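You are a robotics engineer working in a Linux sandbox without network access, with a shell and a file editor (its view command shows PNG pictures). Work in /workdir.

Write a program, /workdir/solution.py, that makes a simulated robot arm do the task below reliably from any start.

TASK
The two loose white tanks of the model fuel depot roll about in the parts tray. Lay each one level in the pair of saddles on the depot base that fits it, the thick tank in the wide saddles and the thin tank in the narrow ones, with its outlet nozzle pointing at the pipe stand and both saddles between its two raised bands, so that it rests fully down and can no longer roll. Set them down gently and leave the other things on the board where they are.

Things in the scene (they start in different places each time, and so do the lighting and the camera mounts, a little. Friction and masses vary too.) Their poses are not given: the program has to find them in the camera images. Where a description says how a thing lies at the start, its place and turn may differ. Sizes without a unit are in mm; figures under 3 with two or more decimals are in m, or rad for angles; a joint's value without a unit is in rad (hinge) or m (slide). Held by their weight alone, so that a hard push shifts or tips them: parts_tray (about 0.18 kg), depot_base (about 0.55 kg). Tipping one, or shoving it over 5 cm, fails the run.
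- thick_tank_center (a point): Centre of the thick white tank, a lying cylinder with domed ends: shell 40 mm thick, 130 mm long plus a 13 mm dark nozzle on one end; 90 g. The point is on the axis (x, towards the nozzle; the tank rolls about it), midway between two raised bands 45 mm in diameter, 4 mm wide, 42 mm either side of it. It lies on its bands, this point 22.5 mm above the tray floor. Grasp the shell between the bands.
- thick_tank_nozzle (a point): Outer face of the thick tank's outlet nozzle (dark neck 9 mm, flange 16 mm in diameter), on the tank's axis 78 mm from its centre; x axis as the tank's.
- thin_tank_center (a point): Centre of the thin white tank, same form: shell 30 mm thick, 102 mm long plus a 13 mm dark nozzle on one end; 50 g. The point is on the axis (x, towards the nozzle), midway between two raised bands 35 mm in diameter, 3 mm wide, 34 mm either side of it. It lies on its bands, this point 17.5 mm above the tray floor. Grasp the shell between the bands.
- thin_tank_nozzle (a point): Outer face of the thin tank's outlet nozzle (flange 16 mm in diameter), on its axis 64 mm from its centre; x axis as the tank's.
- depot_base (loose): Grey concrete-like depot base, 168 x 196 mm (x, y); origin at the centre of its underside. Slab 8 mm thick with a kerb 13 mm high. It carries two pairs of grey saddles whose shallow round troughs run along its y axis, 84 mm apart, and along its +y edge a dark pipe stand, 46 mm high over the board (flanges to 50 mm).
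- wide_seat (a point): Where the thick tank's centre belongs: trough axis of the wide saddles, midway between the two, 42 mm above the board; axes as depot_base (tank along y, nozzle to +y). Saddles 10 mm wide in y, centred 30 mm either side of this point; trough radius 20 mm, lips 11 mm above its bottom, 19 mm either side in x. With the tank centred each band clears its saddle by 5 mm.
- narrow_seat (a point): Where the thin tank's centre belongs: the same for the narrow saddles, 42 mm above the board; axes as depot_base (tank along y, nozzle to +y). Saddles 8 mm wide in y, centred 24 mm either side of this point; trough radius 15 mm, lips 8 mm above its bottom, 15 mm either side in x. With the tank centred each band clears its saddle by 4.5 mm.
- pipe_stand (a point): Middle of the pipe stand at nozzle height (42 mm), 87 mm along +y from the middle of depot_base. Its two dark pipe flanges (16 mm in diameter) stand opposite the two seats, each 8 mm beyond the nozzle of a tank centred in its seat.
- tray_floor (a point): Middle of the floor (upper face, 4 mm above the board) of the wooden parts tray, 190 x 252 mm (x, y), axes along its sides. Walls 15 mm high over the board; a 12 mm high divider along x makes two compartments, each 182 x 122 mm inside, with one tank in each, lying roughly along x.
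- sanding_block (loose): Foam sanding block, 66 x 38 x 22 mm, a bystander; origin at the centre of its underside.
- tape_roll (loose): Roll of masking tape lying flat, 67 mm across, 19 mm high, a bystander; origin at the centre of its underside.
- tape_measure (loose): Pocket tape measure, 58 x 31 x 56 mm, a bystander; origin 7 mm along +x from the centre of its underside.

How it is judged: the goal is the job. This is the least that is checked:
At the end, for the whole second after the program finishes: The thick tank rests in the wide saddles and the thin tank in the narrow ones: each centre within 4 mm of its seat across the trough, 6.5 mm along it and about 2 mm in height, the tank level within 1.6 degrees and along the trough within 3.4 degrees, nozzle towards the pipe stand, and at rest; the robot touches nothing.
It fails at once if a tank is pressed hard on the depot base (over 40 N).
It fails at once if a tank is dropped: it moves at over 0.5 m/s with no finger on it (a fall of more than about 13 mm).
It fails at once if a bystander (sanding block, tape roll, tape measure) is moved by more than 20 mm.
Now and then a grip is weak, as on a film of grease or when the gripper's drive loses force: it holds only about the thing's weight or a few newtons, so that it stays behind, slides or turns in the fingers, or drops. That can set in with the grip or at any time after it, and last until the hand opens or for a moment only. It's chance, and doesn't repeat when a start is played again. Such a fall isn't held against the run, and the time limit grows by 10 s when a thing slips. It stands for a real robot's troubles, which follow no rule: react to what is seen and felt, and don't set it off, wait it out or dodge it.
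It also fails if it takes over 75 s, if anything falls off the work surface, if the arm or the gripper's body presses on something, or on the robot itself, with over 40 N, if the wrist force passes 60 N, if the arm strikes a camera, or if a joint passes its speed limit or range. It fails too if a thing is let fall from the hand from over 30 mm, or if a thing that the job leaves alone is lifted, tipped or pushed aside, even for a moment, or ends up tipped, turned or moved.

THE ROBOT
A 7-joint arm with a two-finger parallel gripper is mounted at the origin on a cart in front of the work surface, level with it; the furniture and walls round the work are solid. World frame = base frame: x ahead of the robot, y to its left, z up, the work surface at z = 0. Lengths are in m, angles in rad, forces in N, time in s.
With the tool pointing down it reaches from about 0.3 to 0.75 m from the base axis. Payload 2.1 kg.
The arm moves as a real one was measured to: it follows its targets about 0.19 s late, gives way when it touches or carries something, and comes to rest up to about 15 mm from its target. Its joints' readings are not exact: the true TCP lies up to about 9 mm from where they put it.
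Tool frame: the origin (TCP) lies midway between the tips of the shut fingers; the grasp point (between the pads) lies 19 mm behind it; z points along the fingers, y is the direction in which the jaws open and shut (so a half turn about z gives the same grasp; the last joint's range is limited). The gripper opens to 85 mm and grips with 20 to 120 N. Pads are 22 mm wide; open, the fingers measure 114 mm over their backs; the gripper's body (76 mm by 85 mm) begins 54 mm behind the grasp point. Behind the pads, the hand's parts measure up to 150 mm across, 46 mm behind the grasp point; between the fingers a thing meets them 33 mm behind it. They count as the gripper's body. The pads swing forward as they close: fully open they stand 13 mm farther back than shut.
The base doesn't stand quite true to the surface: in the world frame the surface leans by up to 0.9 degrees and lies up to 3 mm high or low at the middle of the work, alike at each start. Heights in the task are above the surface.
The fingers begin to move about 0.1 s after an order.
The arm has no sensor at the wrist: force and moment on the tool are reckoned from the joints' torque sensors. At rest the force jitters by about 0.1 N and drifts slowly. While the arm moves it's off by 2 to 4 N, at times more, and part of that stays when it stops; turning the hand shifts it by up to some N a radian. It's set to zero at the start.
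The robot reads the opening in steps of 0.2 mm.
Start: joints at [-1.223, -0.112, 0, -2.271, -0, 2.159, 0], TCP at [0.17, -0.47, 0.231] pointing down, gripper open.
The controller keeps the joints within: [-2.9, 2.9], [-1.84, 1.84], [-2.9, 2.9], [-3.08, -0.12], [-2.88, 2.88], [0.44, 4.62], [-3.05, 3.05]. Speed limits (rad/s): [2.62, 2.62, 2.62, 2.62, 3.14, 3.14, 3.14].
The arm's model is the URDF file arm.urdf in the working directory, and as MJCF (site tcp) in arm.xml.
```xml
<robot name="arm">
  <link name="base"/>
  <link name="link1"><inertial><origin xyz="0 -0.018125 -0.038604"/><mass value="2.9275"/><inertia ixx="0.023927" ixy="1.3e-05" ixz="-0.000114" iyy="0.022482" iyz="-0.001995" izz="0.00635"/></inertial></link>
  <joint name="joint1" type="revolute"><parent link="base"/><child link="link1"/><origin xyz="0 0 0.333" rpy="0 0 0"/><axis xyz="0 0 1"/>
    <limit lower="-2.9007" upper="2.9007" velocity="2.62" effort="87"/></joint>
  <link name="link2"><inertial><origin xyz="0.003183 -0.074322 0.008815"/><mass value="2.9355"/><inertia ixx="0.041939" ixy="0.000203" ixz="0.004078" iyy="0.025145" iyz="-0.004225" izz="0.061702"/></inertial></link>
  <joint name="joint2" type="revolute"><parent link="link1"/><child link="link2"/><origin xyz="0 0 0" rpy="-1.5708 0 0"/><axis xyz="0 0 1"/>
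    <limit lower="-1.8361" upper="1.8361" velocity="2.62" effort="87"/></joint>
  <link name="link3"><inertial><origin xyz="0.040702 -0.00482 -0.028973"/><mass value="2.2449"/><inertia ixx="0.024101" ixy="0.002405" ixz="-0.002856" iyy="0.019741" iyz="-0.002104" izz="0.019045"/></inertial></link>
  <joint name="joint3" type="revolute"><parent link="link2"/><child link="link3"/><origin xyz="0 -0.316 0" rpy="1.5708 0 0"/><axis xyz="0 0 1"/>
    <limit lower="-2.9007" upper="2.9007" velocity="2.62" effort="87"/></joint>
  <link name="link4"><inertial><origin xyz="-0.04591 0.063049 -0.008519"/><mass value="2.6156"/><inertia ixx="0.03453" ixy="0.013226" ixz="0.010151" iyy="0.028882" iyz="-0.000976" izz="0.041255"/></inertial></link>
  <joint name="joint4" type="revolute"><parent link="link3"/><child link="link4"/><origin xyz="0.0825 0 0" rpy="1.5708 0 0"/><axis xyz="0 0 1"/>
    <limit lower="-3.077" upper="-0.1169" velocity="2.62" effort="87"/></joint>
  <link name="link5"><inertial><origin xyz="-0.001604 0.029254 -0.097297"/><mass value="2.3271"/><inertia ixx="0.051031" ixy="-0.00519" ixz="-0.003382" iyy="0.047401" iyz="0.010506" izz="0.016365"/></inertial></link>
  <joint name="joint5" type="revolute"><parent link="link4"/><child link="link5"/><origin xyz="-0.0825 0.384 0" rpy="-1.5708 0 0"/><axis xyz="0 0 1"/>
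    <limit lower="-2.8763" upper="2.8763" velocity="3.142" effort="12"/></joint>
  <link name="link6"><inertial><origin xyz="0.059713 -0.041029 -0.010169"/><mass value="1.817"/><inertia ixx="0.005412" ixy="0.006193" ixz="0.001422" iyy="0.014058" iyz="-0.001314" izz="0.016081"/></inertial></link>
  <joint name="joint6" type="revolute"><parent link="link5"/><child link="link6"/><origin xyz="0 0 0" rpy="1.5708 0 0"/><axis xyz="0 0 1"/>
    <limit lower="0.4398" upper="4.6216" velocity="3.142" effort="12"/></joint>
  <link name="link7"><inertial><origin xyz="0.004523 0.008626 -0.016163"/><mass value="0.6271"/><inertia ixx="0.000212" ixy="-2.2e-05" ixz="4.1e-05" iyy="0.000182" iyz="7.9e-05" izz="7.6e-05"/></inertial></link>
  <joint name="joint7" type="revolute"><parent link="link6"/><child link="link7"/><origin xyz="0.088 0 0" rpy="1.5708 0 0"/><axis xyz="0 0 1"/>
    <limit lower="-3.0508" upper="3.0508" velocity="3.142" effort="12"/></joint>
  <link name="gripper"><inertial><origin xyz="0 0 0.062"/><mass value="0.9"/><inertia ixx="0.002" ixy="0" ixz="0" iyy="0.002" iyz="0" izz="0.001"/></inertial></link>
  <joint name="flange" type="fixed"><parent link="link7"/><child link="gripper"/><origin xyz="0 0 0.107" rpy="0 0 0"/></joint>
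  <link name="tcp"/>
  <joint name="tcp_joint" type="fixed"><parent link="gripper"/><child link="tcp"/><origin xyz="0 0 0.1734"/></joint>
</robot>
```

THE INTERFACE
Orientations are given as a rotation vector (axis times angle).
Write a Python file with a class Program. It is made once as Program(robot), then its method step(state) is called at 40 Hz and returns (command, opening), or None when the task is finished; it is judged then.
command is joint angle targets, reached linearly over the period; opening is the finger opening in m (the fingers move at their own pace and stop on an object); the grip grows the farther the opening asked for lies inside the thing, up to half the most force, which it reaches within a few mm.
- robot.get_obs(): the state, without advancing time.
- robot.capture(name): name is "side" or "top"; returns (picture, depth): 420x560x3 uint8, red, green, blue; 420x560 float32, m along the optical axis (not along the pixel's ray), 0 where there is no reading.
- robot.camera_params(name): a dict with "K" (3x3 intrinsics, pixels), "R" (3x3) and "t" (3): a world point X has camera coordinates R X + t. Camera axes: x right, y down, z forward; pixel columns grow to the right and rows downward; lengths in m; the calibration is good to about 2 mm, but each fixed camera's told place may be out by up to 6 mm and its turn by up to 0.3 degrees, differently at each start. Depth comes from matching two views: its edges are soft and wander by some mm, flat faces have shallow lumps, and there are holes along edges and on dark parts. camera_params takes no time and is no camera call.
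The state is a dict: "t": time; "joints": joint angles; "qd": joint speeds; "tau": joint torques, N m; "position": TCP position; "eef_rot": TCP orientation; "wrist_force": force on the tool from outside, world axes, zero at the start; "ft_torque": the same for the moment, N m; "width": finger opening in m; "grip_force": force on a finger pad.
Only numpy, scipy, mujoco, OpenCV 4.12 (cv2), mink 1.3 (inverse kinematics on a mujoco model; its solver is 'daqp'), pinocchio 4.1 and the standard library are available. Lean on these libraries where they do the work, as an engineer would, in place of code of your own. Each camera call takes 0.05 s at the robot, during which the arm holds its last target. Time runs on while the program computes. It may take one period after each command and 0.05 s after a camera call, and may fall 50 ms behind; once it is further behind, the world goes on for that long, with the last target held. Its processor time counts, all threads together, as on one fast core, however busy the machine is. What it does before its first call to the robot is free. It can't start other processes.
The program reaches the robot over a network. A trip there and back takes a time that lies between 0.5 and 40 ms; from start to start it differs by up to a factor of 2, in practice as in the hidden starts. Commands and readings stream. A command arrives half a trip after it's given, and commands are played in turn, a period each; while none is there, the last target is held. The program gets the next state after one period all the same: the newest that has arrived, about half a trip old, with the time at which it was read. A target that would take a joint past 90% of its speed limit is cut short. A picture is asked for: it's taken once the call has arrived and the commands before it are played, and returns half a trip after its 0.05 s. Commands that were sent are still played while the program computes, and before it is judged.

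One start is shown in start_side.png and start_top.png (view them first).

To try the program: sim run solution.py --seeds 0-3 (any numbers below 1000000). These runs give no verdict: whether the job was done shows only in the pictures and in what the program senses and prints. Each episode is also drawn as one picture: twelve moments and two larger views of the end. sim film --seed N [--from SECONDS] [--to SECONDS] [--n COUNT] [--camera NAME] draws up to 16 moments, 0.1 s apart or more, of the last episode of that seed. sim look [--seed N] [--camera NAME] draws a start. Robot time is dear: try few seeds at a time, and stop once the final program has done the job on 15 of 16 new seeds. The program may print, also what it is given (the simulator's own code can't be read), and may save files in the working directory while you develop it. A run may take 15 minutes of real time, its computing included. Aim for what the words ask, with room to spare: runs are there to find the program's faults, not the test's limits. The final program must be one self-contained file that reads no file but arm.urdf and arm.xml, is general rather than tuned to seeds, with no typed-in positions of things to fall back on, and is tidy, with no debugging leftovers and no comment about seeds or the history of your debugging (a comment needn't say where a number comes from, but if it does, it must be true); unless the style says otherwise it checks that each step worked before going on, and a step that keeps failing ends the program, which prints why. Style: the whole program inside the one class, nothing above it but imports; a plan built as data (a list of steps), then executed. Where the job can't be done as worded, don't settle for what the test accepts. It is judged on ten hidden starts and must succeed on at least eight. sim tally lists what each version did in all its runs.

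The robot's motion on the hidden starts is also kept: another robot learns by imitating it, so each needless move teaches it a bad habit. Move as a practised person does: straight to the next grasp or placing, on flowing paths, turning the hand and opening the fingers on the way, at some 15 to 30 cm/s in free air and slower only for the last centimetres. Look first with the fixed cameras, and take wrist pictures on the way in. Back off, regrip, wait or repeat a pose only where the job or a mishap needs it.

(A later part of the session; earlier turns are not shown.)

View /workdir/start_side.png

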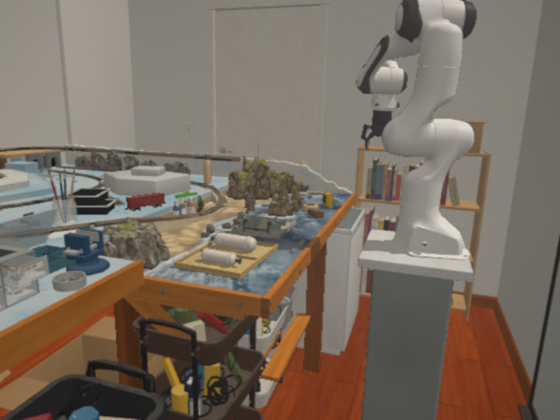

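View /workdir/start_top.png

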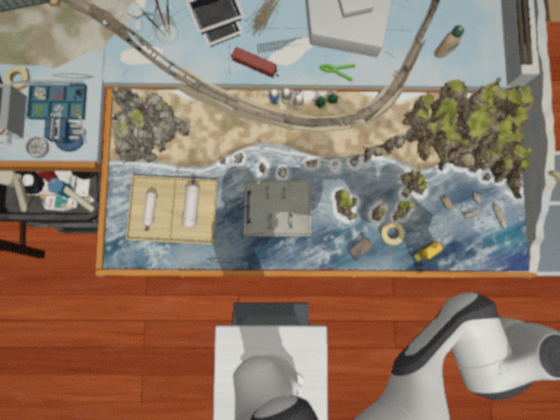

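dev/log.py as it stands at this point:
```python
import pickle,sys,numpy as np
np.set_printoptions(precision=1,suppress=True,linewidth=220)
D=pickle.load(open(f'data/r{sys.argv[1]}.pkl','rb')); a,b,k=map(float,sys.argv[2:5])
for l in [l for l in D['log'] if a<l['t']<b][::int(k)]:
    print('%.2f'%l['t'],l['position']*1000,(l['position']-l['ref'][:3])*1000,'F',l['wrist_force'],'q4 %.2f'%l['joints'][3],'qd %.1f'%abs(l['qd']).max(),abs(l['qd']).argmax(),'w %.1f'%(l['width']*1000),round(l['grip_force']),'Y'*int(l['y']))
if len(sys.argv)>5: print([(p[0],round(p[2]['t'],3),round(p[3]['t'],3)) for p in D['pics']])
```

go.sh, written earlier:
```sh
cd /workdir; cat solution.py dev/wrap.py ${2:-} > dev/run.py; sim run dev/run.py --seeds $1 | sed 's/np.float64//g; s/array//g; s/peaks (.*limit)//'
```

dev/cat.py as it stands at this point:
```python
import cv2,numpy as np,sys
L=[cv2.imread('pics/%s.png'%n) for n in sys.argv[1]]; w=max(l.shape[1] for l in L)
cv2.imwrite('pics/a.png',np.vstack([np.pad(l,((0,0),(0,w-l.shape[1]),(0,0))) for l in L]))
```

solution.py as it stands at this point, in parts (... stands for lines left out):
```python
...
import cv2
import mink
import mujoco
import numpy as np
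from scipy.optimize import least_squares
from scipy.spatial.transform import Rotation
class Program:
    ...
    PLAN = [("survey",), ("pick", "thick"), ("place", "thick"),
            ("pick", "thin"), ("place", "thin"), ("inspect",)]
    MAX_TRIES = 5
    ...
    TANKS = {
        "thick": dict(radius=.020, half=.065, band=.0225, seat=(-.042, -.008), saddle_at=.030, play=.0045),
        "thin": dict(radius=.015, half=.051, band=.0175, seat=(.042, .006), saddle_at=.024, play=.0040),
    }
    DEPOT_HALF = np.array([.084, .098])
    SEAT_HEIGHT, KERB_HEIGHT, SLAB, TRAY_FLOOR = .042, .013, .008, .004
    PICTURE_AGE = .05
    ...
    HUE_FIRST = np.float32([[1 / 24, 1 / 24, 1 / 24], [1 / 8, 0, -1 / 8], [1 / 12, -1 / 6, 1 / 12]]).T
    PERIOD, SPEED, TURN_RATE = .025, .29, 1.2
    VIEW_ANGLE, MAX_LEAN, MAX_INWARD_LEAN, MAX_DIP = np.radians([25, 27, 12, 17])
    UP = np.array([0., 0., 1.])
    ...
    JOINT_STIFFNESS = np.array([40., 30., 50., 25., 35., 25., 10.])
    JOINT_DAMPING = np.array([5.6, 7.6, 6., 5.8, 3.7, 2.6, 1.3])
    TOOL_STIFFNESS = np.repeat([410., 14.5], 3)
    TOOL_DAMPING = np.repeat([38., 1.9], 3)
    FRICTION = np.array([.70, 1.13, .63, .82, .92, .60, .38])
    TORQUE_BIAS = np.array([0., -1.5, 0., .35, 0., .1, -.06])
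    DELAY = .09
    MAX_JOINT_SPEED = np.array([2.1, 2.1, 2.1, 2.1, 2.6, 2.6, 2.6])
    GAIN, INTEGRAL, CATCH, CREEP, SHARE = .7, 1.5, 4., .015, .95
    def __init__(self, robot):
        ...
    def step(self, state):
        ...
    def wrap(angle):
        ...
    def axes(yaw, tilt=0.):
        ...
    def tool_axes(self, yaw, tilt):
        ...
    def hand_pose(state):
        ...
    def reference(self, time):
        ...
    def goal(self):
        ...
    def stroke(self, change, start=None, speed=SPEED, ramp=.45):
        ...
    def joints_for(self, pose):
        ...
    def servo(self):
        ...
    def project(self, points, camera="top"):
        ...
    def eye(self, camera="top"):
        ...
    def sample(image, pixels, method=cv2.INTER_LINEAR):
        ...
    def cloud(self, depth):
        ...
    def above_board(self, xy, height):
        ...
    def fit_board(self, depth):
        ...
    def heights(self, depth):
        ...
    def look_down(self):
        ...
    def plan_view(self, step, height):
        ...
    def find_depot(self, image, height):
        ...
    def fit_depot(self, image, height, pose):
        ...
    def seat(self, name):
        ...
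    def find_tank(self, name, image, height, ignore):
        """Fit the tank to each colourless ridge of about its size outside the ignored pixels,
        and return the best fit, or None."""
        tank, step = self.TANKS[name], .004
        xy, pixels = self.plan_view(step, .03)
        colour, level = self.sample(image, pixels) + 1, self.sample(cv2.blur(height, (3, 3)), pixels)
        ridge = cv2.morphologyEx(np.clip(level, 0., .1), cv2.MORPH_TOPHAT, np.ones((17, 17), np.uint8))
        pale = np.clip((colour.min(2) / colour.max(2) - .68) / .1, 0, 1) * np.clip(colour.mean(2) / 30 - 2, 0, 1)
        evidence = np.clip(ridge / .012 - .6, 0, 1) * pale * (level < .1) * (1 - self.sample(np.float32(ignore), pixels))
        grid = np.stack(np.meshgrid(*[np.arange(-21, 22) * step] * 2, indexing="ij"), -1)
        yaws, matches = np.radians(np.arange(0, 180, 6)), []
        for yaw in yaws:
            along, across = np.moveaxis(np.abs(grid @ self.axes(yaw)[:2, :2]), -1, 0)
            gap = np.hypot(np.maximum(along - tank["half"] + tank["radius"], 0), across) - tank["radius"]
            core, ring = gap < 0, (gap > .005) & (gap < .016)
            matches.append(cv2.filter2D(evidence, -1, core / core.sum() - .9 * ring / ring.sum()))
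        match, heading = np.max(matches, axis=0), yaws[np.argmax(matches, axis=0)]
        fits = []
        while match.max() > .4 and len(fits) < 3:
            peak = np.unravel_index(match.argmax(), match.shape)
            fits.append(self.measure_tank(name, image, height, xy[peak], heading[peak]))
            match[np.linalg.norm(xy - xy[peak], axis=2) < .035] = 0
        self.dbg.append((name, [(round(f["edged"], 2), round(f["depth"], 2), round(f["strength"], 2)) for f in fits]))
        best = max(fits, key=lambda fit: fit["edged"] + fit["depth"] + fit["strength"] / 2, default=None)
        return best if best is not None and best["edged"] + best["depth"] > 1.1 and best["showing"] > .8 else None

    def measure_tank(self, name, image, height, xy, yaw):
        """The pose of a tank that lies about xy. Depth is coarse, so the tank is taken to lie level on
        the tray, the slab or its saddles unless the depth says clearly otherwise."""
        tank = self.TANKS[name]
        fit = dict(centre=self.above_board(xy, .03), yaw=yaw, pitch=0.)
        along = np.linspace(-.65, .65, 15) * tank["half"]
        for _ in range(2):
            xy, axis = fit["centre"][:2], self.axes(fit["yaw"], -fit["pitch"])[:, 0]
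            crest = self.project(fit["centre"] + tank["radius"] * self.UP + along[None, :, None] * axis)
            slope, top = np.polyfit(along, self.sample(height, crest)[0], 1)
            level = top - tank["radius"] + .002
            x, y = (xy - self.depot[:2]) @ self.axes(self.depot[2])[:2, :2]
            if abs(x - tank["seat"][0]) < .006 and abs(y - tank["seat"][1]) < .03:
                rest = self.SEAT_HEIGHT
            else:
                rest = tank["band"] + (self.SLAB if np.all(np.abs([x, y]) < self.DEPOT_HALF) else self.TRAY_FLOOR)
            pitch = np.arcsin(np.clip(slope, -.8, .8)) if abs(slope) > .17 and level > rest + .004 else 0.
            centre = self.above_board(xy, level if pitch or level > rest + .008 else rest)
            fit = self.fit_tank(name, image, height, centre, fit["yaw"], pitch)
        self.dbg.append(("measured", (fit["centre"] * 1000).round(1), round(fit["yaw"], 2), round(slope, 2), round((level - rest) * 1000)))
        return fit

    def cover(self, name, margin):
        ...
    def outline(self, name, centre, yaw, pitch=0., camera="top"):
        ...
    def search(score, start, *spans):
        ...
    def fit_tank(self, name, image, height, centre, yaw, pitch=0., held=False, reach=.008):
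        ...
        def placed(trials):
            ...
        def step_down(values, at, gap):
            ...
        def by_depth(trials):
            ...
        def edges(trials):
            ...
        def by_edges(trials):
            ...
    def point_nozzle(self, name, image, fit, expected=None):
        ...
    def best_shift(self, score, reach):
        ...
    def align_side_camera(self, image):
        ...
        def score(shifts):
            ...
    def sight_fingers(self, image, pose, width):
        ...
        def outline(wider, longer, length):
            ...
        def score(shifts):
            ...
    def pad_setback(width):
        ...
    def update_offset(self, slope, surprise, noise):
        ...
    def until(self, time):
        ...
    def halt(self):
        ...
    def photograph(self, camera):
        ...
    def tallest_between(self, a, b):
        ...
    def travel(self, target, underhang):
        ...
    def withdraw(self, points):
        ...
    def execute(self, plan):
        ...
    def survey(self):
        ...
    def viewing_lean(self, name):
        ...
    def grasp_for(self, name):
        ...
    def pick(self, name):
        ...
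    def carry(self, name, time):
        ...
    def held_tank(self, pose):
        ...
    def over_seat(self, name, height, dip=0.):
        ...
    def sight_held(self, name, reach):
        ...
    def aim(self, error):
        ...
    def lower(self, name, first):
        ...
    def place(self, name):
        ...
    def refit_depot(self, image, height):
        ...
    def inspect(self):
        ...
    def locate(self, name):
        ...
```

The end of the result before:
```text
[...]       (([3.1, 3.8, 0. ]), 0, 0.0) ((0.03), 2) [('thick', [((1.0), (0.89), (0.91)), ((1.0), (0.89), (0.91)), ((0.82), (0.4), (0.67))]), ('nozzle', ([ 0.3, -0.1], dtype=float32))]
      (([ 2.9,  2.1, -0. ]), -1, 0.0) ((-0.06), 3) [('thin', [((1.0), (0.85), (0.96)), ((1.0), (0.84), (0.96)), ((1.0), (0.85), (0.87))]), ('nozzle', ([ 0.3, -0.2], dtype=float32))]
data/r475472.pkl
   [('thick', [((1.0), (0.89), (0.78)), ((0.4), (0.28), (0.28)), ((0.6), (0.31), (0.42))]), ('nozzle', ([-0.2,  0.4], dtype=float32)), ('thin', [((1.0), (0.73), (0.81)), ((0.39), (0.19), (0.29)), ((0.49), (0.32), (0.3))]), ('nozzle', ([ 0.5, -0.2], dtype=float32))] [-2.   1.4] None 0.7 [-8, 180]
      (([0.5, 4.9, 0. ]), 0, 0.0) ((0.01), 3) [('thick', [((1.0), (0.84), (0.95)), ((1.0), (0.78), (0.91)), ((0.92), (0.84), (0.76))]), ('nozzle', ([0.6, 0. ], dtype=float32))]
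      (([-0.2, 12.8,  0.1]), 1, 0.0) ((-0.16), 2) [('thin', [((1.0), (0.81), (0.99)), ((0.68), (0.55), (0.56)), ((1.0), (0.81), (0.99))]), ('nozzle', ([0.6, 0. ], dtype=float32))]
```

```bash
cd /workdir; sed -i 's/best\["depth"\] > 1.1/best["depth"] > 1.3/; s/level > rest + .008 else/level > rest + .01 else/' solution.py; mkdir -p data/old; mv data/r*.pkl data/old; cat > dev/probe.py <<'E'
class Program(Program):
    def lower(s,name,first):
        r=yield from super().lower(name,first)
        if r!=0: return r
        ax=s.axes(s.seat(name)[1])[:,0]; p0=s.state['position'].copy(); out=[]
        yield from s.until(s.stroke(s.UP*.0012,ramp=.15)+.2)
        for sg in(1,-1):
            f0=s.state['wrist_force']@ax; F=[]; e=s.stroke(ax*sg*.016,speed=.01,ramp=.15)
            while s.clock<e:
                yield
                F.append(s.state['wrist_force']@ax*-sg)
                if len(F)>6 and F[-1]-np.median(F[-14:])>1.5 and (sg>0 or out[0]-(s.state['position']-p0)@ax>.004): break
            out.append((s.state['position']-p0)@ax); s.halt()
            yield from s.until(s.stroke(-ax*sg*.001,ramp=.1)+.15)
        s.dbg.append(('PROBE',name,np.round(np.array(out)*1000,1),'true along %.1f range %.1f'%(-np.mean(out)*1000,(out[0]-out[1])*1000)))
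        yield from s.until(s.stroke(p0-s.goal()[:3],ramp=.25)+.3); s.halt()
        return r
E
bash dev/go.sh 2,4,8,11,12,13 dev/probe.py | grep -v "measured\|drawn"
```

```text
seed 2: ran (49.08 s, 1.47 s of it while the program computed)
  : {'wrist_N': 8.71, 'joint_speed': 0.62}
  printed:
    4.2 ('fingers', ([-1.4, -0.8]), 0.93)
    7.7 ('held', ([-4.3,  8. ,  0. ]), 'seat', ([ 8.5,  6.2, 43.2]), (1.0), (0.8), (1.0), 'raised', -6)
    8.1 ('held', ([-0.4,  1. ,  0. ]), 'seat', ([ 2.1,  1.4, 28.5]), (1.0), (0.89), (1.0), 'raised', -7)
    8.9 ('touch', (7.0), (3.0), 'noise', (6.9))
    13.6 ('PROBE', 'thick', ([14.8, -0.5]), 'true along -7.2 range 15.3')
    16.8 ('fingers', ([ 0.4, -0.4]), 0.98)
    18.4 s, place thin: the tank slipped out of the fingers
    21.6 ('fingers', ([0.4, 0.2]), 0.97)
    25.2 ('held', ([-0.3,  1. ,  0. ]), 'seat', ([ 0.9,  0.4, 48.5]), (1.0), (0.97), (1.0), 'raised', -1)
    26.8 ('touch', (-0.2), (4.2), 'noise', (1.2))
    31.6 ('PROBE', 'thin', ([14.6, -0.4]), 'true along -7.1 range 15.0')
    34.3 s, inspect: the thick tank is not down in its saddles
    34.3 ('depot moved', ([-0.3,  4.5, -7.7])) ('nozzle', ([ 0.58, -0.27])) ('thick', 'along -4.7 across -0.6 yaw 0.8 edged 1.00 depth 0.81')
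    38.8 ('held', ([-0.7, -1.7,  0. ]), 'seat', ([-1. ,  1.1, 50.1]), (1.0), (0.92), (1.0), 'raised', -2)
    39.3 ('held', ([0.3, 1. , 0. ]), 'seat', ([ 1.3, -0.3, 26.7]), (1.0), (0.94), (1.0), 'raised', 0)
    40.2 ('touch', (0.1), (5.2), 'noise', (1.1))
    45.0 ('PROBE', 'thick', ([14.8, -0.3]), 'true along -7.3 range 15.1')
    Both tanks lie in their saddles.
    47.6 ('depot moved', ([ 2. ,  5. , -7.3])) ('nozzle', ([ 0.76, -0.12])) ('thick', 'along -3.2 across -0.8 yaw -0.3 edged 1.00 depth 0.78') ('nozzle', ([0.58, 0.04])) ('thin', 'along -3.1 across -1.4 yaw -0.5 edged 1.00 depth 0.85')
    id 455840 offset [ 0.5 -4.8 -0.5] depot [ 0.491 -0.025  6.151]
seed 4: ran (30.1 s, 0.78 s of it while the program computed)
  : {'wrist_N': 4.32, 'joint_speed': 0.64}
  printed:
    3.2 ('fingers', ([ 2. , -0.6]), 0.97)
    6.9 ('held', ([-5.7, 10.4,  0. ]), 'seat', ([10.8,  6.2, 42.2]), (1.0), (0.76), (1.0), 'raised', 1)
    7.3 ('held', ([0., 0., 0.]), 'seat', ([ 2. ,  1.1, 27.4]), (1.0), (0.72), (0.99), 'raised', 3)
    8.3 ('touch', (0.3), (4.1), 'noise', (1.6))
    13.0 ('PROBE', 'thick', ([13.8, -1.1]), 'true along -6.3 range 14.9')
    16.4 ('fingers', ([ 0.6, -0.4]), 0.98)
    19.8 ('held', ([-2.6,  1. ,  0. ]), 'seat', ([ 1.4,  3.1, 43. ]), (1.0), (0.93), (1.0), 'raised', -7)
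    20.3 ('held', ([ 0.3, -0.7,  0. ]), 'seat', ([-0.7,  0.4, 28.1]), (1.0), (0.95), (1.0), 'raised', -4)
    21.1 ('touch', (3.7), (3.3), 'noise', (1.8))
    25.9 ('PROBE', 'thin', ([14.2, -0.7]), 'true along -6.7 range 14.9')
    Both tanks lie in their saddles.
    28.7 ('depot moved', ([  0.5,   3.6, -16.3])) ('nozzle', ([ 0.65, -0.  ])) ('thick', 'along -3.0 across -0.6 yaw -0.9 edged 1.00 depth 0.85') ('nozzle', ([ 0.61, -0.02])) ('thin', 'along -3.3 across -0.6 yaw -2.0 edged 1.00 depth 0.85')
    id 475472 offset [10.4 -2.9 -0.6] depot [0.48  0.362 0.024]
seed 8: stopped at 85.00 s: out of time (85.0 s, 2.17 s of it while the program computed)
  : {'wrist_N': 6.26, 'joint_speed': 0.68}
  printed:
    4.4 ('fingers', ([ 1.2, -1.6]), 0.94)
    8.2 ('held', ([-7., 10.,  0.]), 'seat', ([11.9,  6.4, 43.5]), (1.0), (0.84), (1.0), 'raised', -2)
    8.7 ('held', ([ 0. , -0.3,  0. ]), 'seat', ([ 2.4,  1.6, 28.6]), (1.0), (0.83), (1.0), 'raised', -5)
    9.5 ('touch', (2.6), (3.1), 'noise', (0.7))
    14.2 ('PROBE', 'thick', ([15.2, -0.4]), 'true along -7.4 range 15.6')
    17.8 ('fingers', ([0.8, 0.4]), 0.95)
    20.9 ('held', ([-2.6,  4. ,  0. ]), 'seat', ([ 4. ,  2.3, 48.7]), (1.0), (0.9), (1.0), 'raised', 2)
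    22.6 ('touch', (2.5), (3.0), 'noise', (5.1))
    27.4 ('PROBE', 'thin', ([15.2, -0.2]), 'true along -7.5 range 15.4')
    30.1 s, inspect: the thick tank is not down in its saddles
    30.1 ('depot moved', ([  0. ,   5.5, -24.3])) ('nozzle', ([ 0.67, -0.26])) ('thick', 'along -5.7 across -1.1 yaw 0.0 edged 1.00 depth 0.83')
    34.7 ('held', ([-1. ,  0.4,  0. ]), 'seat', ([ 1.4,  1.7, 49.4]), (1.0), (0.82), (1.0), 'raised', 1)
    35.2 ('held', ([0.7, 0.3, 0. ]), 'seat', ([ 0.6, -0.4, 26.4]), (1.0), (0.75), (1.0), 'raised', 1)
    36.8 ('touch', (-8.6), (-0.1), 'noise', (3.0))
    41.6 ('PROBE', 'thick', ([14.9, -1.2]), 'true along -6.8 range 16.1')
    44.1 s, inspect: the thick tank is not down in its saddles
    44.1 ('depot moved', ([  0.9,   2.2, -21.5])) ('nozzle', ([ 0.58, -0.22])) ('thick', 'along -5.4 across -1.3 yaw 0.3 edged 1.00 depth 0.79')
    49.3 ('held', ([-0.4, -0.3,  0. ]), 'seat', ([ 0.6,  0.8, 49.9]), (1.0), (0.91), (1.0), 'raised', -4)
    49.7 ('held', ([0.3, 0.4, 0. ]), 'seat', ([ 0.9, -0. , 26.4]), (1.0), (0.83), (1.0), 'raised', -1)
    50.7 ('touch', (0.0), (6.1), 'noise', (1.9))
    55.5 ('PROBE', 'thick', ([15. , -0.7]), 'true along -7.2 range 15.7')
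    58.1 s, inspect: the thick tank is not down in its saddles
    58.1 ('depot moved', ([1.3, 4.6, 5.3])) ('nozzle', ([ 0.56, -0.28])) ('thick', 'along -5.1 across -1.3 yaw -0.3 edged 1.00 depth 0.79')
    63.7 ('held', ([0.3, 1. , 0. ]), 'seat', ([ 1.9,  0.5, 49.3]), (1.0), (0.93), (1.0), 'raised', -1)
    64.2 ('held', ([ 0., -1.,  0.]), 'seat', ([-0.6,  0.6, 26.4]), (1.0), (0.91), (1.0), 'raised', -1)
    65.2 ('touch', (-0.2), (3.3), 'noise', (2.4))
    69.9 ('PROBE', 'thick', ([14.7, -0.9]), 'true along -6.9 range 15.6')
    72.4 s, inspect: the thick tank is not down in its saddles
    72.4 ('depot moved', ([ 1. ,  4.2, 13.5])) ('nozzle', ([ 0.47, -0.24])) ('thick', 'along -4.6 across -1.6 yaw -0.5 edged 1.00 depth 0.82')
    77.9 ('held', ([-0.7,  0.7,  0. ]), 'seat', ([ 1.8,  1.5, 51.1]), (1.0), (0.92), (1.0), 'raised', -1)
    78.3 ('held', ([ 0.7, -0.3,  0. ]), 'seat', ([-0. , -0.4, 27.7]), (1.0), (0.94), (1.0), 'raised', 1)
    79.4 ('touch', (-0.2), (7.6), 'noise', (1.8))
    84.1 ('PROBE', 'thick', ([14.8, -0.8]), 'true along -7.0 range 15.6')
seed 11: ran (44.51 s, 1.19 s of it while the program computed)
  : {'wrist_N': 9.29, 'joint_speed': 0.67}
  printed:
    4.2 ('fingers', ([ 2.8, -1.2]), 0.95)
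    7.6 ('held', ([-5.7, 14.7,  0. ]), 'seat', ([13.9,  9.2, 42.7]), (0.96), (0.63), (1.0), 'raised', 3)
    8.0 ('held', ([-1. , -0.3,  0. ]), 'seat', ([ 3.8,  3.9, 27.7]), (0.97), (0.88), (0.97), 'raised', 0)
    9.0 ('touch', (0.9), (5.0), 'noise', (1.6))
    13.7 ('PROBE', 'thick', ([14.6, -0.8]), 'true along -6.9 range 15.4')
    17.0 ('fingers', ([ 1.2, -0.8]), 0.95)
    20.6 ('held', ([0.4, 3.4, 0. ]), 'seat', ([ 3.3,  0.5, 45.5]), (0.96), (0.9), (1.0), 'raised', 3)
    22.3 ('touch', (-0.8), (3.2), 'noise', (2.9))
    26.5 ('PROBE', 'thin', ([ 8.9, -6.8]), 'true along -1.0 range 15.7')
    29.2 s, inspect: the thin tank is not down in its saddles
    30.9 ('fingers', ([0.2, 1.4]), 0.97)
    33.5 ('held', ([ 1. , -0.3,  0. ]), 'seat', ([ 0.4, -1.4, 49.4]), (0.93), (0.84), (1.0), 'raised', -1)
    33.9 ('held', ([-0.6, -0.3,  0. ]), 'seat', ([-0.4,  0.4, 27.2]), (0.92), (0.91), (1.0), 'raised', 1)
    35.5 ('touch', (-8.7), (-0.5), 'noise', (2.1))
    40.4 ('PROBE', 'thin', ([14.4, -0.4]), 'true along -7.0 range 14.8')
    Both tanks lie in their saddles.
    43.0 ('depot moved', ([ 2.1,  4.9, 32. ])) ('nozzle', ([ 0.34, -0.15])) ('thick', 'along -1.8 across -2.4 yaw -0.9 edged 1.00 depth 0.89') ('nozzle', ([ 0.39, -0.37])) ('thin', 'along -0.1 across -3.1 yaw -0.5 edged 1.00 depth 0.85')
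    id 471489 offset [12.1 -3.4  0. ] depot [0.459 0.007 6.073]
seed 12: ran (29.81 s, 0.88 s of it while the program computed)
  : {'wrist_N': 4.19, 'joint_speed': 0.64}
  printed:
    3.3 ('fingers', ([-0.4, -0.6]), 0.97)
    7.0 ('held', ([-8. , 10.4,  0. ]), 'seat', ([11.3,  7.4, 42.6]), (1.0), (0.58), (1.0), 'raised', 5)
    7.5 ('held', ([-0.3,  1. ,  0. ]), 'seat', ([ 3.6,  1.4, 27.8]), (1.0), (0.71), (1.0), 'raised', 7)
    8.4 ('touch', (0.1), (2.6), 'noise', (0.6))
    13.1 ('PROBE', 'thick', ([13.5, -1.4]), 'true along -6.0 range 14.9')
    16.6 ('fingers', ([ 0.2, -0.4]), 0.98)
    19.9 ('held', ([-3.6,  1.4,  0. ]), 'seat', ([ 2.3,  4.1, 42.6]), (1.0), (0.85), (1.0), 'raised', 1)
    20.4 ('held', ([ 0.7, -0.4,  0. ]), 'seat', ([-0.6, -0.1, 27.7]), (1.0), (0.87), (1.0), 'raised', 2)
    21.5 ('touch', (-1.4), (4.3), 'noise', (1.6))
    25.6 ('PROBE', 'thin', ([ 8.2, -7.1]), 'true along -0.6 range 15.3')
    Both tanks lie in their saddles.
    28.4 ('depot moved', ([  1.6,  -2.6, -32.8])) ('nozzle', ([ 0.73, -0.17])) ('thick', 'along -3.3 across -0.1 yaw -0.6 edged 1.00 depth 0.66') ('nozzle', ([ 0.8 , -0.15])) ('thin', 'along 1.7 across 0.4 yaw -0.5 edged 1.00 depth 0.75')
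    id 459563 offset [ 3.2 -6.3  4. ] depot [0.466 0.351 0.093]
seed 13: stopped at 75.00 s: out of time (75.0 s, 2.18 s of it while the program computed)
  : {'wrist_N': 8.26, 'joint_speed': 0.67}
  printed:
    4.5 ('fingers', ([-1.8, -0.4]), 0.96)
    8.2 ('held', ([-5.7,  8.6,  0. ]), 'seat', ([ 8.3,  8.2, 43.1]), (1.0), (0.96), (1.0), 'raised', 2)
    8.7 ('held', ([ 0. , -0.7,  0. ]), 'seat', ([ 0.8,  1.2, 28.3]), (1.0), (0.94), (1.0), 'raised', 0)
    9.6 ('touch', (1.1), (6.4), 'noise', (1.0))
    14.3 ('PROBE', 'thick', ([15.1, -0.3]), 'true along -7.4 range 15.4')
    17.4 ('fingers', ([-0.6,  0.8]), 0.95)
    20.6 ('held', ([-3.3, -0.3,  0. ]), 'seat', ([-0.2,  3.9, 43.2]), (1.0), (0.95), (1.0), 'raised', -5)
    21.1 ('held', ([ 0.7, -0.3,  0. ]), 'seat', ([ 0.1, -0.1, 27.9]), (1.0), (0.83), (1.0), 'raised', -3)
    22.1 ('touch', (1.2), (3.7), 'noise', (3.3))
    27.0 ('PROBE', 'thin', ([14.8, -0.7]), 'true along -7.1 range 15.4')
    29.6 s, inspect: the thin tank is not down in its saddles
    31.3 ('fingers', ([-1.4,  0.6]), 0.97)
    33.9 ('held', ([-4. ,  1.6,  0. ]), 'seat', ([ 1.5,  4.2, 48.1]), (1.0), (0.91), (1.0), 'raised', 4)
    34.3 ('held', ([ 0. , -0.6,  0. ]), 'seat', ([-1. ,  0.7, 26.8]), (1.0), (0.91), (1.0), 'raised', 2)
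    35.5 ('touch', (-3.1), (3.8), 'noise', (1.1))
    40.3 ('PROBE', 'thin', ([14.9, -0.5]), 'true along -7.2 range 15.4')
    43.0 s, inspect: the thick tank is not down in its saddles
    43.0 ('depot moved', ([ 0.4,  4.7, -6.9])) ('nozzle', ([ 0.47, -0.22])) ('thick', 'along -4.9 across -1.0 yaw -0.6 edged 1.00 depth 0.85')
    47.6 ('held', ([-3.7,  1.6,  0. ]), 'seat', ([ 1.5,  4. , 48.3]), (1.0), (0.91), (1.0), 'raised', 3)
    48.1 ('held', ([ 1. , -0.6,  0. ]), 'seat', ([-0.5, -0.6, 26.9]), (1.0), (0.91), (1.0), 'raised', 5)
    49.0 ('touch', (0.2), (3.1), 'noise', (1.1))
    53.8 ('PROBE', 'thick', ([14.7, -0.8]), 'true along -6.9 range 15.5')
    56.4 s, inspect: the thick tank is not down in its saddles
    60.6 ('held', ([-1.7,  0.7,  0. ]), 'seat', ([ 1.1,  1.9, 48.9]), (1.0), (0.9), (1.0), 'raised', 3)
    61.0 ('held', ([0.7, 0.6, 0. ]), 'seat', ([ 0.7, -0.1, 26.7]), (1.0), (0.87), (1.0), 'raised', 6)
    62.0 ('touch', (-0.3), (8.1), 'noise', (0.8))
    66.8 ('PROBE', 'thick', ([14.9, -0.5]), 'true along -7.2 range 15.4')
    69.3 s, inspect: the thick tank is not down in its saddles
    73.5 ('held', ([-1. ,  0.3,  0. ]), 'seat', ([ 0.9,  1.1, 50.3]), (1.0), (0.93), (1.0), 'raised', 2)
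    73.9 ('held', ([ 0.6, -0.6,  0. ]), 'seat', ([-0.4,  0.2, 27.8]), (1.0), (0.9), (1.0), 'raised', 3)
    74.9 ('touch', (-0.2), (7.1), 'noise', (1.9))
6 run
```

```bash
cd /workdir; ls data/r*; cat > dev/p2.py <<'E'
import pickle,glob,numpy as np,cv2
rows=[]
for f,yaw,ts in(('455840',6.16,(8.9,26.8,40.2)),('475472',.04,(8.3,21.1)),('471489',6.076,(9.0,22.3,35.5)),('459563',.12,(8.4,21.5))):
    L=pickle.load(open(f'data/r{f}.pkl','rb'))['log']; ax=np.array([-np.sin(yaw),np.cos(yaw),0])
    for t in ts:
        l=[x for x in L if t+.2<x['t']<t+4.6]; P=np.array([x['position']@ax for x in l]); P=(P-P[0])*1000; F=np.array([x['wrist_force'] for x in l]); F-=F[:8].mean(0)
        im=np.full((240,560,3),255,np.uint8)
        for k in range(-8,18): cv2.line(im,(int(180+20*k),0),(int(180+20*k),240),(200,200,200) if k%5 else (120,120,120))
        for k in range(-4,5): cv2.line(im,(0,120+k*28),(560,120+k*28),(220,220,220))
        i=P.argmax()
        for sl,c in((np.s_[:i],(0,0,255)),(np.s_[i:],(255,0,0))): cv2.polylines(im,[np.int32(np.c_[180+20*P[sl],120+28*(F@ax)[sl]])],False,c,2)
        cv2.putText(im,f'{f} {t}',(5,15),0,.5,(0,0,0)); rows.append(im)
while len(rows)%3: rows.append(rows[0]*0)
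cv2.imwrite('pics/a.png',np.vstack([np.hstack(rows[i:i+3]) for i in range(0,len(rows),3)]))
E
python dev/p2.py; python dev/log.py 471489 34.0 35.7 2;  python dev/log.py 455840 8.2 9.2 1
```

View /workdir/pics/a.png

```text
data/r455840.pkl
data/r459563.pkl
data/r471489.pkl
data/r475472.pkl
34.02 [509.7  -6.2  47.3] [-0.4  0.3  0.1] F [-0.1  0.6  1.4] q4 -2.22 qd 0.1 1 w 29.6 13 
34.08 [509.6  -6.1  45. ] [-0.5  0.4  0.1] F [-0.2  0.5  1.1] q4 -2.22 qd 0.1 1 w 29.6 13 
34.12 [509.5  -6.   42.8] [-0.6  0.5  0.1] F [-0.4  0.2  1.6] q4 -2.22 qd 0.1 1 w 29.6 13 
34.17 [509.5  -6.   40.8] [-0.7  0.4  0. ] F [-0.3  0.3  1.5] q4 -2.22 qd 0.1 1 w 29.6 13 
34.23 [509.6  -6.   39. ] [-0.7  0.4 -0. ] F [-0.2  0.7  1.6] q4 -2.21 qd 0.1 1 w 29.6 13 
34.27 [509.7  -6.   37.5] [-0.7  0.3 -0.1] F [-0.3  0.8  1.2] q4 -2.21 qd 0.1 1 w 29.6 13 
34.33 [509.7  -6.1  36.1] [-0.6  0.3 -0.1] F [-0.5  1.1  1. ] q4 -2.21 qd 0.1 1 w 29.6 13 
34.38 [509.8  -6.1  35.1] [-0.6  0.2 -0.1] F [-0.6  1.   1. ] q4 -2.21 qd 0.0 1 w 29.6 13 
34.42 [509.7  -6.   34.2] [-0.7  0.3 -0.2] F [-0.7  1.   1.1] q4 -2.21 qd 0.0 1 w 29.6 13 
34.48 [509.6  -5.9  33.4] [-0.8  0.4 -0.2] F [-0.7  1.   1.3] q4 -2.21 qd 0.0 1 w 29.6 13 
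34.52 [509.5  -5.9  32.6] [-0.8  0.5 -0.1] F [-0.6  1.   1.3] q4 -2.21 qd 0.0 1 w 29.6 13 
34.58 [509.5  -5.9  31.9] [-0.8  0.5 -0. ] F [-0.3  1.1  1.3] q4 -2.21 qd 0.0 4 w 29.6 13 
34.62 [509.8  -5.9  31.3] [-0.5  0.4  0.2] F [-0.1  1.   1.8] q4 -2.21 qd 0.0 4 w 29.6 13 
34.67 [510.2  -6.   30.9] [-0.1  0.4  0.5] F [-0.4  1.   1.1] q4 -2.21 qd 0.0 1 w 29.6 13 
34.73 [510.6  -6.   30.4] [0.3 0.3 0.9] F [-0.1  1.2  1.4] q4 -2.21 qd 0.0 1 w 29.6 13 
34.77 [511.   -6.1  30. ] [0.6 0.3 1.2] F [0.1 1.2 1.7] q4 -2.21 qd 0.0 1 w 29.6 13 
34.83 [511.3  -6.1  29.5] [1.  0.2 1.6] F [0.4 1.1 2.2] q4 -2.21 qd 0.0 5 w 29.6 13 
34.88 [511.7  -6.2  29. ] [1.3 0.1 1.9] F [0.4 1.1 2.5] q4 -2.21 qd 0.0 5 w 29.6 13 
34.92 [511.8  -6.3  28.4] [1.5 0.  2.1] F [0.6 1.2 2.6] q4 -2.21 qd 0.0 4 w 29.6 13 
34.98 [512.1  -6.4  27.8] [ 1.7 -0.   2.2] F [1.  1.1 2.8] q4 -2.21 qd 0.0 4 w 29.6 13 
35.02 [512.2  -6.3  27.1] [1.8 0.1 2.3] F [1.2 1.1 2.9] q4 -2.21 qd 0.0 5 w 29.6 13 
35.08 [512.2  -6.2  26.3] [1.8 0.1 2.3] F [1.6 1.  2.9] q4 -2.21 qd 0.0 1 w 29.6 13 
35.12 [512.2  -6.1  25.4] [1.8 0.3 2.3] F [1.5 1.5 2.8] q4 -2.21 qd 0.0 1 w 29.6 13 
35.17 [512.2  -6.   24.5] [1.8 0.4 2.2] F [1.5 1.4 3. ] q4 -2.21 qd 0.0 1 w 29.6 13 
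35.23 [512.2  -5.9  23.6] [1.9 0.4 2.1] F [1.6 1.6 3. ] q4 -2.20 qd 0.0 1 w 29.6 13 
35.27 [512.2  -6.   22.6] [1.8 0.4 1.9] F [1.9 1.4 3. ] q4 -2.20 qd 0.0 1 w 29.6 13 
35.33 [512.1  -6.   21.6] [1.8 0.3 1.6] F [1.9 1.5 2.9] q4 -2.20 qd 0.0 1 w 29.6 13 
35.38 [512.1  -6.1  20.6] [1.8 0.3 1.5] F [2.1 1.4 2.9] q4 -2.20 qd 0.0 1 w 29.6 13 
35.42 [512.   -6.1  19.7] [1.6 0.2 1.3] F [2.2 1.5 2.6] q4 -2.20 qd 0.0 1 w 29.6 13 
35.48 [511.7  -6.2  19.2] [1.3 0.2 1.2] F [2.2 1.3 2.4] q4 -2.20 qd 0.0 1 w 29.6 13 
35.52 [511.6  -6.2  19. ] [0. 0. 0.] F [2.2 1.4 2.4] q4 -2.20 qd 0.0 0 w 29.6 13 
35.58 [511.6  -6.2  19. ] [ 0. -0.  0.] F [2.  1.6 2.4] q4 -2.20 qd 0.0 0 w 29.6 13 
35.62 [511.6  -6.2  19. ] [ 0.  -0.1 -0. ] F [0.9 2.  2.4] q4 -2.20 qd 0.1 5 w 29.6 13 
35.67 [511.8  -6.3  19.1] [ 0.2 -0.1 -0. ] F [-0.9  1.6  1.1] q4 -2.20 qd 0.0 4 w 29.6 13 
8.21 [444.8 -50.9  48.3] [-0.3  0.3  0. ] F [-2.   1.3 -1.1] q4 -2.47 qd 0.1 1 w 37.9 64 
8.23 [444.9 -50.8  47.1] [-0.3  0.4  0.1] F [-2.2  1.3 -1. ] q4 -2.47 qd 0.1 1 w 37.9 64 
8.26 [444.9 -50.7  46. ] [-0.3  0.5  0.1] F [-2.2  1.4 -1.3] q4 -2.47 qd 0.1 1 w 37.9 64 
8.28 [444.9 -50.7  44.8] [-0.3  0.5  0.1] F [-2.2  1.2 -1.1] q4 -2.47 qd 0.1 1 w 37.9 64 
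8.31 [444.9 -50.7  43.7] [-0.3  0.6  0.2] F [-2.1  1.4 -1.5] q4 -2.47 qd 0.1 1 w 37.9 64 
8.33 [444.9 -50.7  42.7] [-0.4  0.7  0.2] F [-1.9  1.2 -1.5] q4 -2.47 qd 0.1 1 w 37.9 64 
8.36 [445.  -50.8  41.7] [-0.4  0.7  0.1] F [-2.2  1.2 -1.3] q4 -2.47 qd 0.1 1 w 37.9 64 
8.38 [445.  -50.8  40.8] [-0.3  0.7  0.2] F [-2.   1.2 -1.1] q4 -2.47 qd 0.1 1 w 37.9 64 
8.41 [445.  -50.9  39.9] [-0.4  0.7  0.1] F [-1.7  1.2 -1.1] q4 -2.47 qd 0.1 1 w 37.9 64 
8.43 [445. -51.  39.] [-0.4  0.6  0.1] F [-1.5  1.1 -1.3] q4 -2.47 qd 0.1 1 w 37.9 64 
8.46 [444.9 -51.1  38.2] [-0.5  0.6  0.1] F [-1.2  1.1 -1.4] q4 -2.47 qd 0.1 1 w 37.9 64 
8.48 [445.  -51.1  37.5] [-0.4  0.6  0.1] F [-1.2  1.  -1.2] q4 -2.47 qd 0.1 1 w 37.9 64 
8.51 [445.  -51.2  36.8] [-0.4  0.5  0.1] F [-1.4  0.9 -1.4] q4 -2.47 qd 0.1 1 w 37.9 64 
8.53 [445.  -51.2  36.2] [-0.4  0.4  0.1] F [-1.5  1.  -1.3] q4 -2.47 qd 0.1 1 w 37.9 64 
8.56 [445.  -51.3  35.6] [-0.4  0.4  0. ] F [-1.6  0.8 -1.5] q4 -2.47 qd 0.1 1 w 37.9 64 
8.58 [444.9 -51.3  35.1] [-0.5  0.4  0. ] F [-1.5  0.8 -1.2] q4 -2.47 qd 0.0 1 w 37.9 64 
8.61 [445.1 -51.3  34.9] [-0.3  0.4  0.2] F [-2.9  1.2  3.6] q4 -2.47 qd 0.0 4 w 37.9 65 
8.63 [445.2 -51.4  34.8] [-0.2  0.3  0.5] F [-4.   1.2  3.2] q4 -2.47 qd 0.0 4 w 37.9 64 
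8.66 [445.2 -51.4  34.8] [-0.1  0.2  1. ] F [-4.4  1.5  2.1] q4 -2.47 qd 0.0 4 w 37.9 64 
8.68 [445.2 -51.5  34.8] [-0.2  0.2  1.3] F [-4.3  1.8  2.2] q4 -2.47 qd 0.0 4 w 37.9 64 
8.71 [445.2 -51.5  34.7] [-0.2  0.2  1.7] F [-4.2  1.7  2.7] q4 -2.47 qd 0.0 4 w 37.9 64 
8.73 [445.2 -51.5  34.8] [-0.2  0.1  2.1] F [-4.3  1.9  2.8] q4 -2.47 qd 0.0 4 w 37.9 64 
8.76 [445.2 -51.5  34.8] [-0.1  0.1  2.5] F [-4.4  2.2  3.4] q4 -2.47 qd 0.0 4 w 37.9 65 
8.78 [445.3 -51.5  34.7] [-0.1  0.1  2.9] F [-4.6  2.5  3.9] q4 -2.47 qd 0.0 4 w 37.9 65 
8.81 [445.2 -51.6  34.7] [-0.1  0.1  3.3] F [-4.7  2.4  4.7] q4 -2.47 qd 0.0 4 w 37.9 65 
8.83 [445.3 -51.5  34.7] [-0.1  0.1  3.6] F [-5.3  2.5  5.4] q4 -2.47 qd 0.0 4 w 37.9 65 
8.86 [445.3 -51.6  34.7] [-0.1  0.1  4. ] F [-5.2  2.4  5.8] q4 -2.47 qd 0.0 4 w 37.9 65 
8.88 [445.3 -51.6  34.7] [-0.1  0.   4.4] F [-4.8  2.8  5.8] q4 -2.47 qd 0.0 6 w 37.9 65 
8.91 [445.4 -51.6  34.7] [0. 0. 0.] F [-4.9  2.8  6.3] q4 -2.47 qd 0.0 6 w 37.9 65 
8.93 [445.4 -51.6  34.7] [ 0. -0. -0.] F [-5.   2.9  6.9] q4 -2.47 qd 0.0 6 w 37.9 65 
8.96 [445.5 -51.7  34.6] [ 0.1 -0.  -0. ] F [-5.3  3.1  7.4] q4 -2.47 qd 0.0 6 w 37.9 65 
8.98 [445.5 -51.7  34.6] [ 0.1 -0.1 -0.1] F [-5.3  3.1  7.8] q4 -2.47 qd 0.0 4 w 37.9 65 
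9.01 [445.5 -51.7  34.7] [ 0.1 -0.   0. ] F [-4.2  2.   4.3] q4 -2.47 qd 0.0 4 w 37.9 65 
9.03 [445.5 -51.6  34.8] [0.1 0.  0.1] F [-3.3  1.3  1.6] q4 -2.47 qd 0.0 6 w 37.9 64 
9.06 [445.5 -51.6  34.8] [0.1 0.  0.1] F [-3.8  1.6  0.7] q4 -2.47 qd 0.0 6 w 37.9 64 
9.08 [445.6 -51.6  35. ] [0.2 0.1 0.1] F [-3.6  1.2  0.1] q4 -2.47 qd 0.0 4 w 37.9 64 
9.11 [445.5 -51.5  35. ] [0.1 0.1 0. ] F [-3.   1.  -0.7] q4 -2.47 qd 0.0 4 w 37.9 64 
9.13 [445.5 -51.5  35.1] [ 0.1  0.2 -0. ] F [-2.2  0.5 -1.3] q4 -2.47 qd 0.0 4 w 37.9 64 
9.16 [445.5 -51.4  35.2] [ 0.1  0.3 -0.1] F [-1.6  0.5 -1.6] q4 -2.47 qd 0.0 4 w 37.9 64 
9.18 [445.5 -51.3  35.3] [ 0.1  0.3 -0.3] F [-1.5  0.6 -1.6] q4 -2.47 qd 0.0 4 w 37.9 64
```

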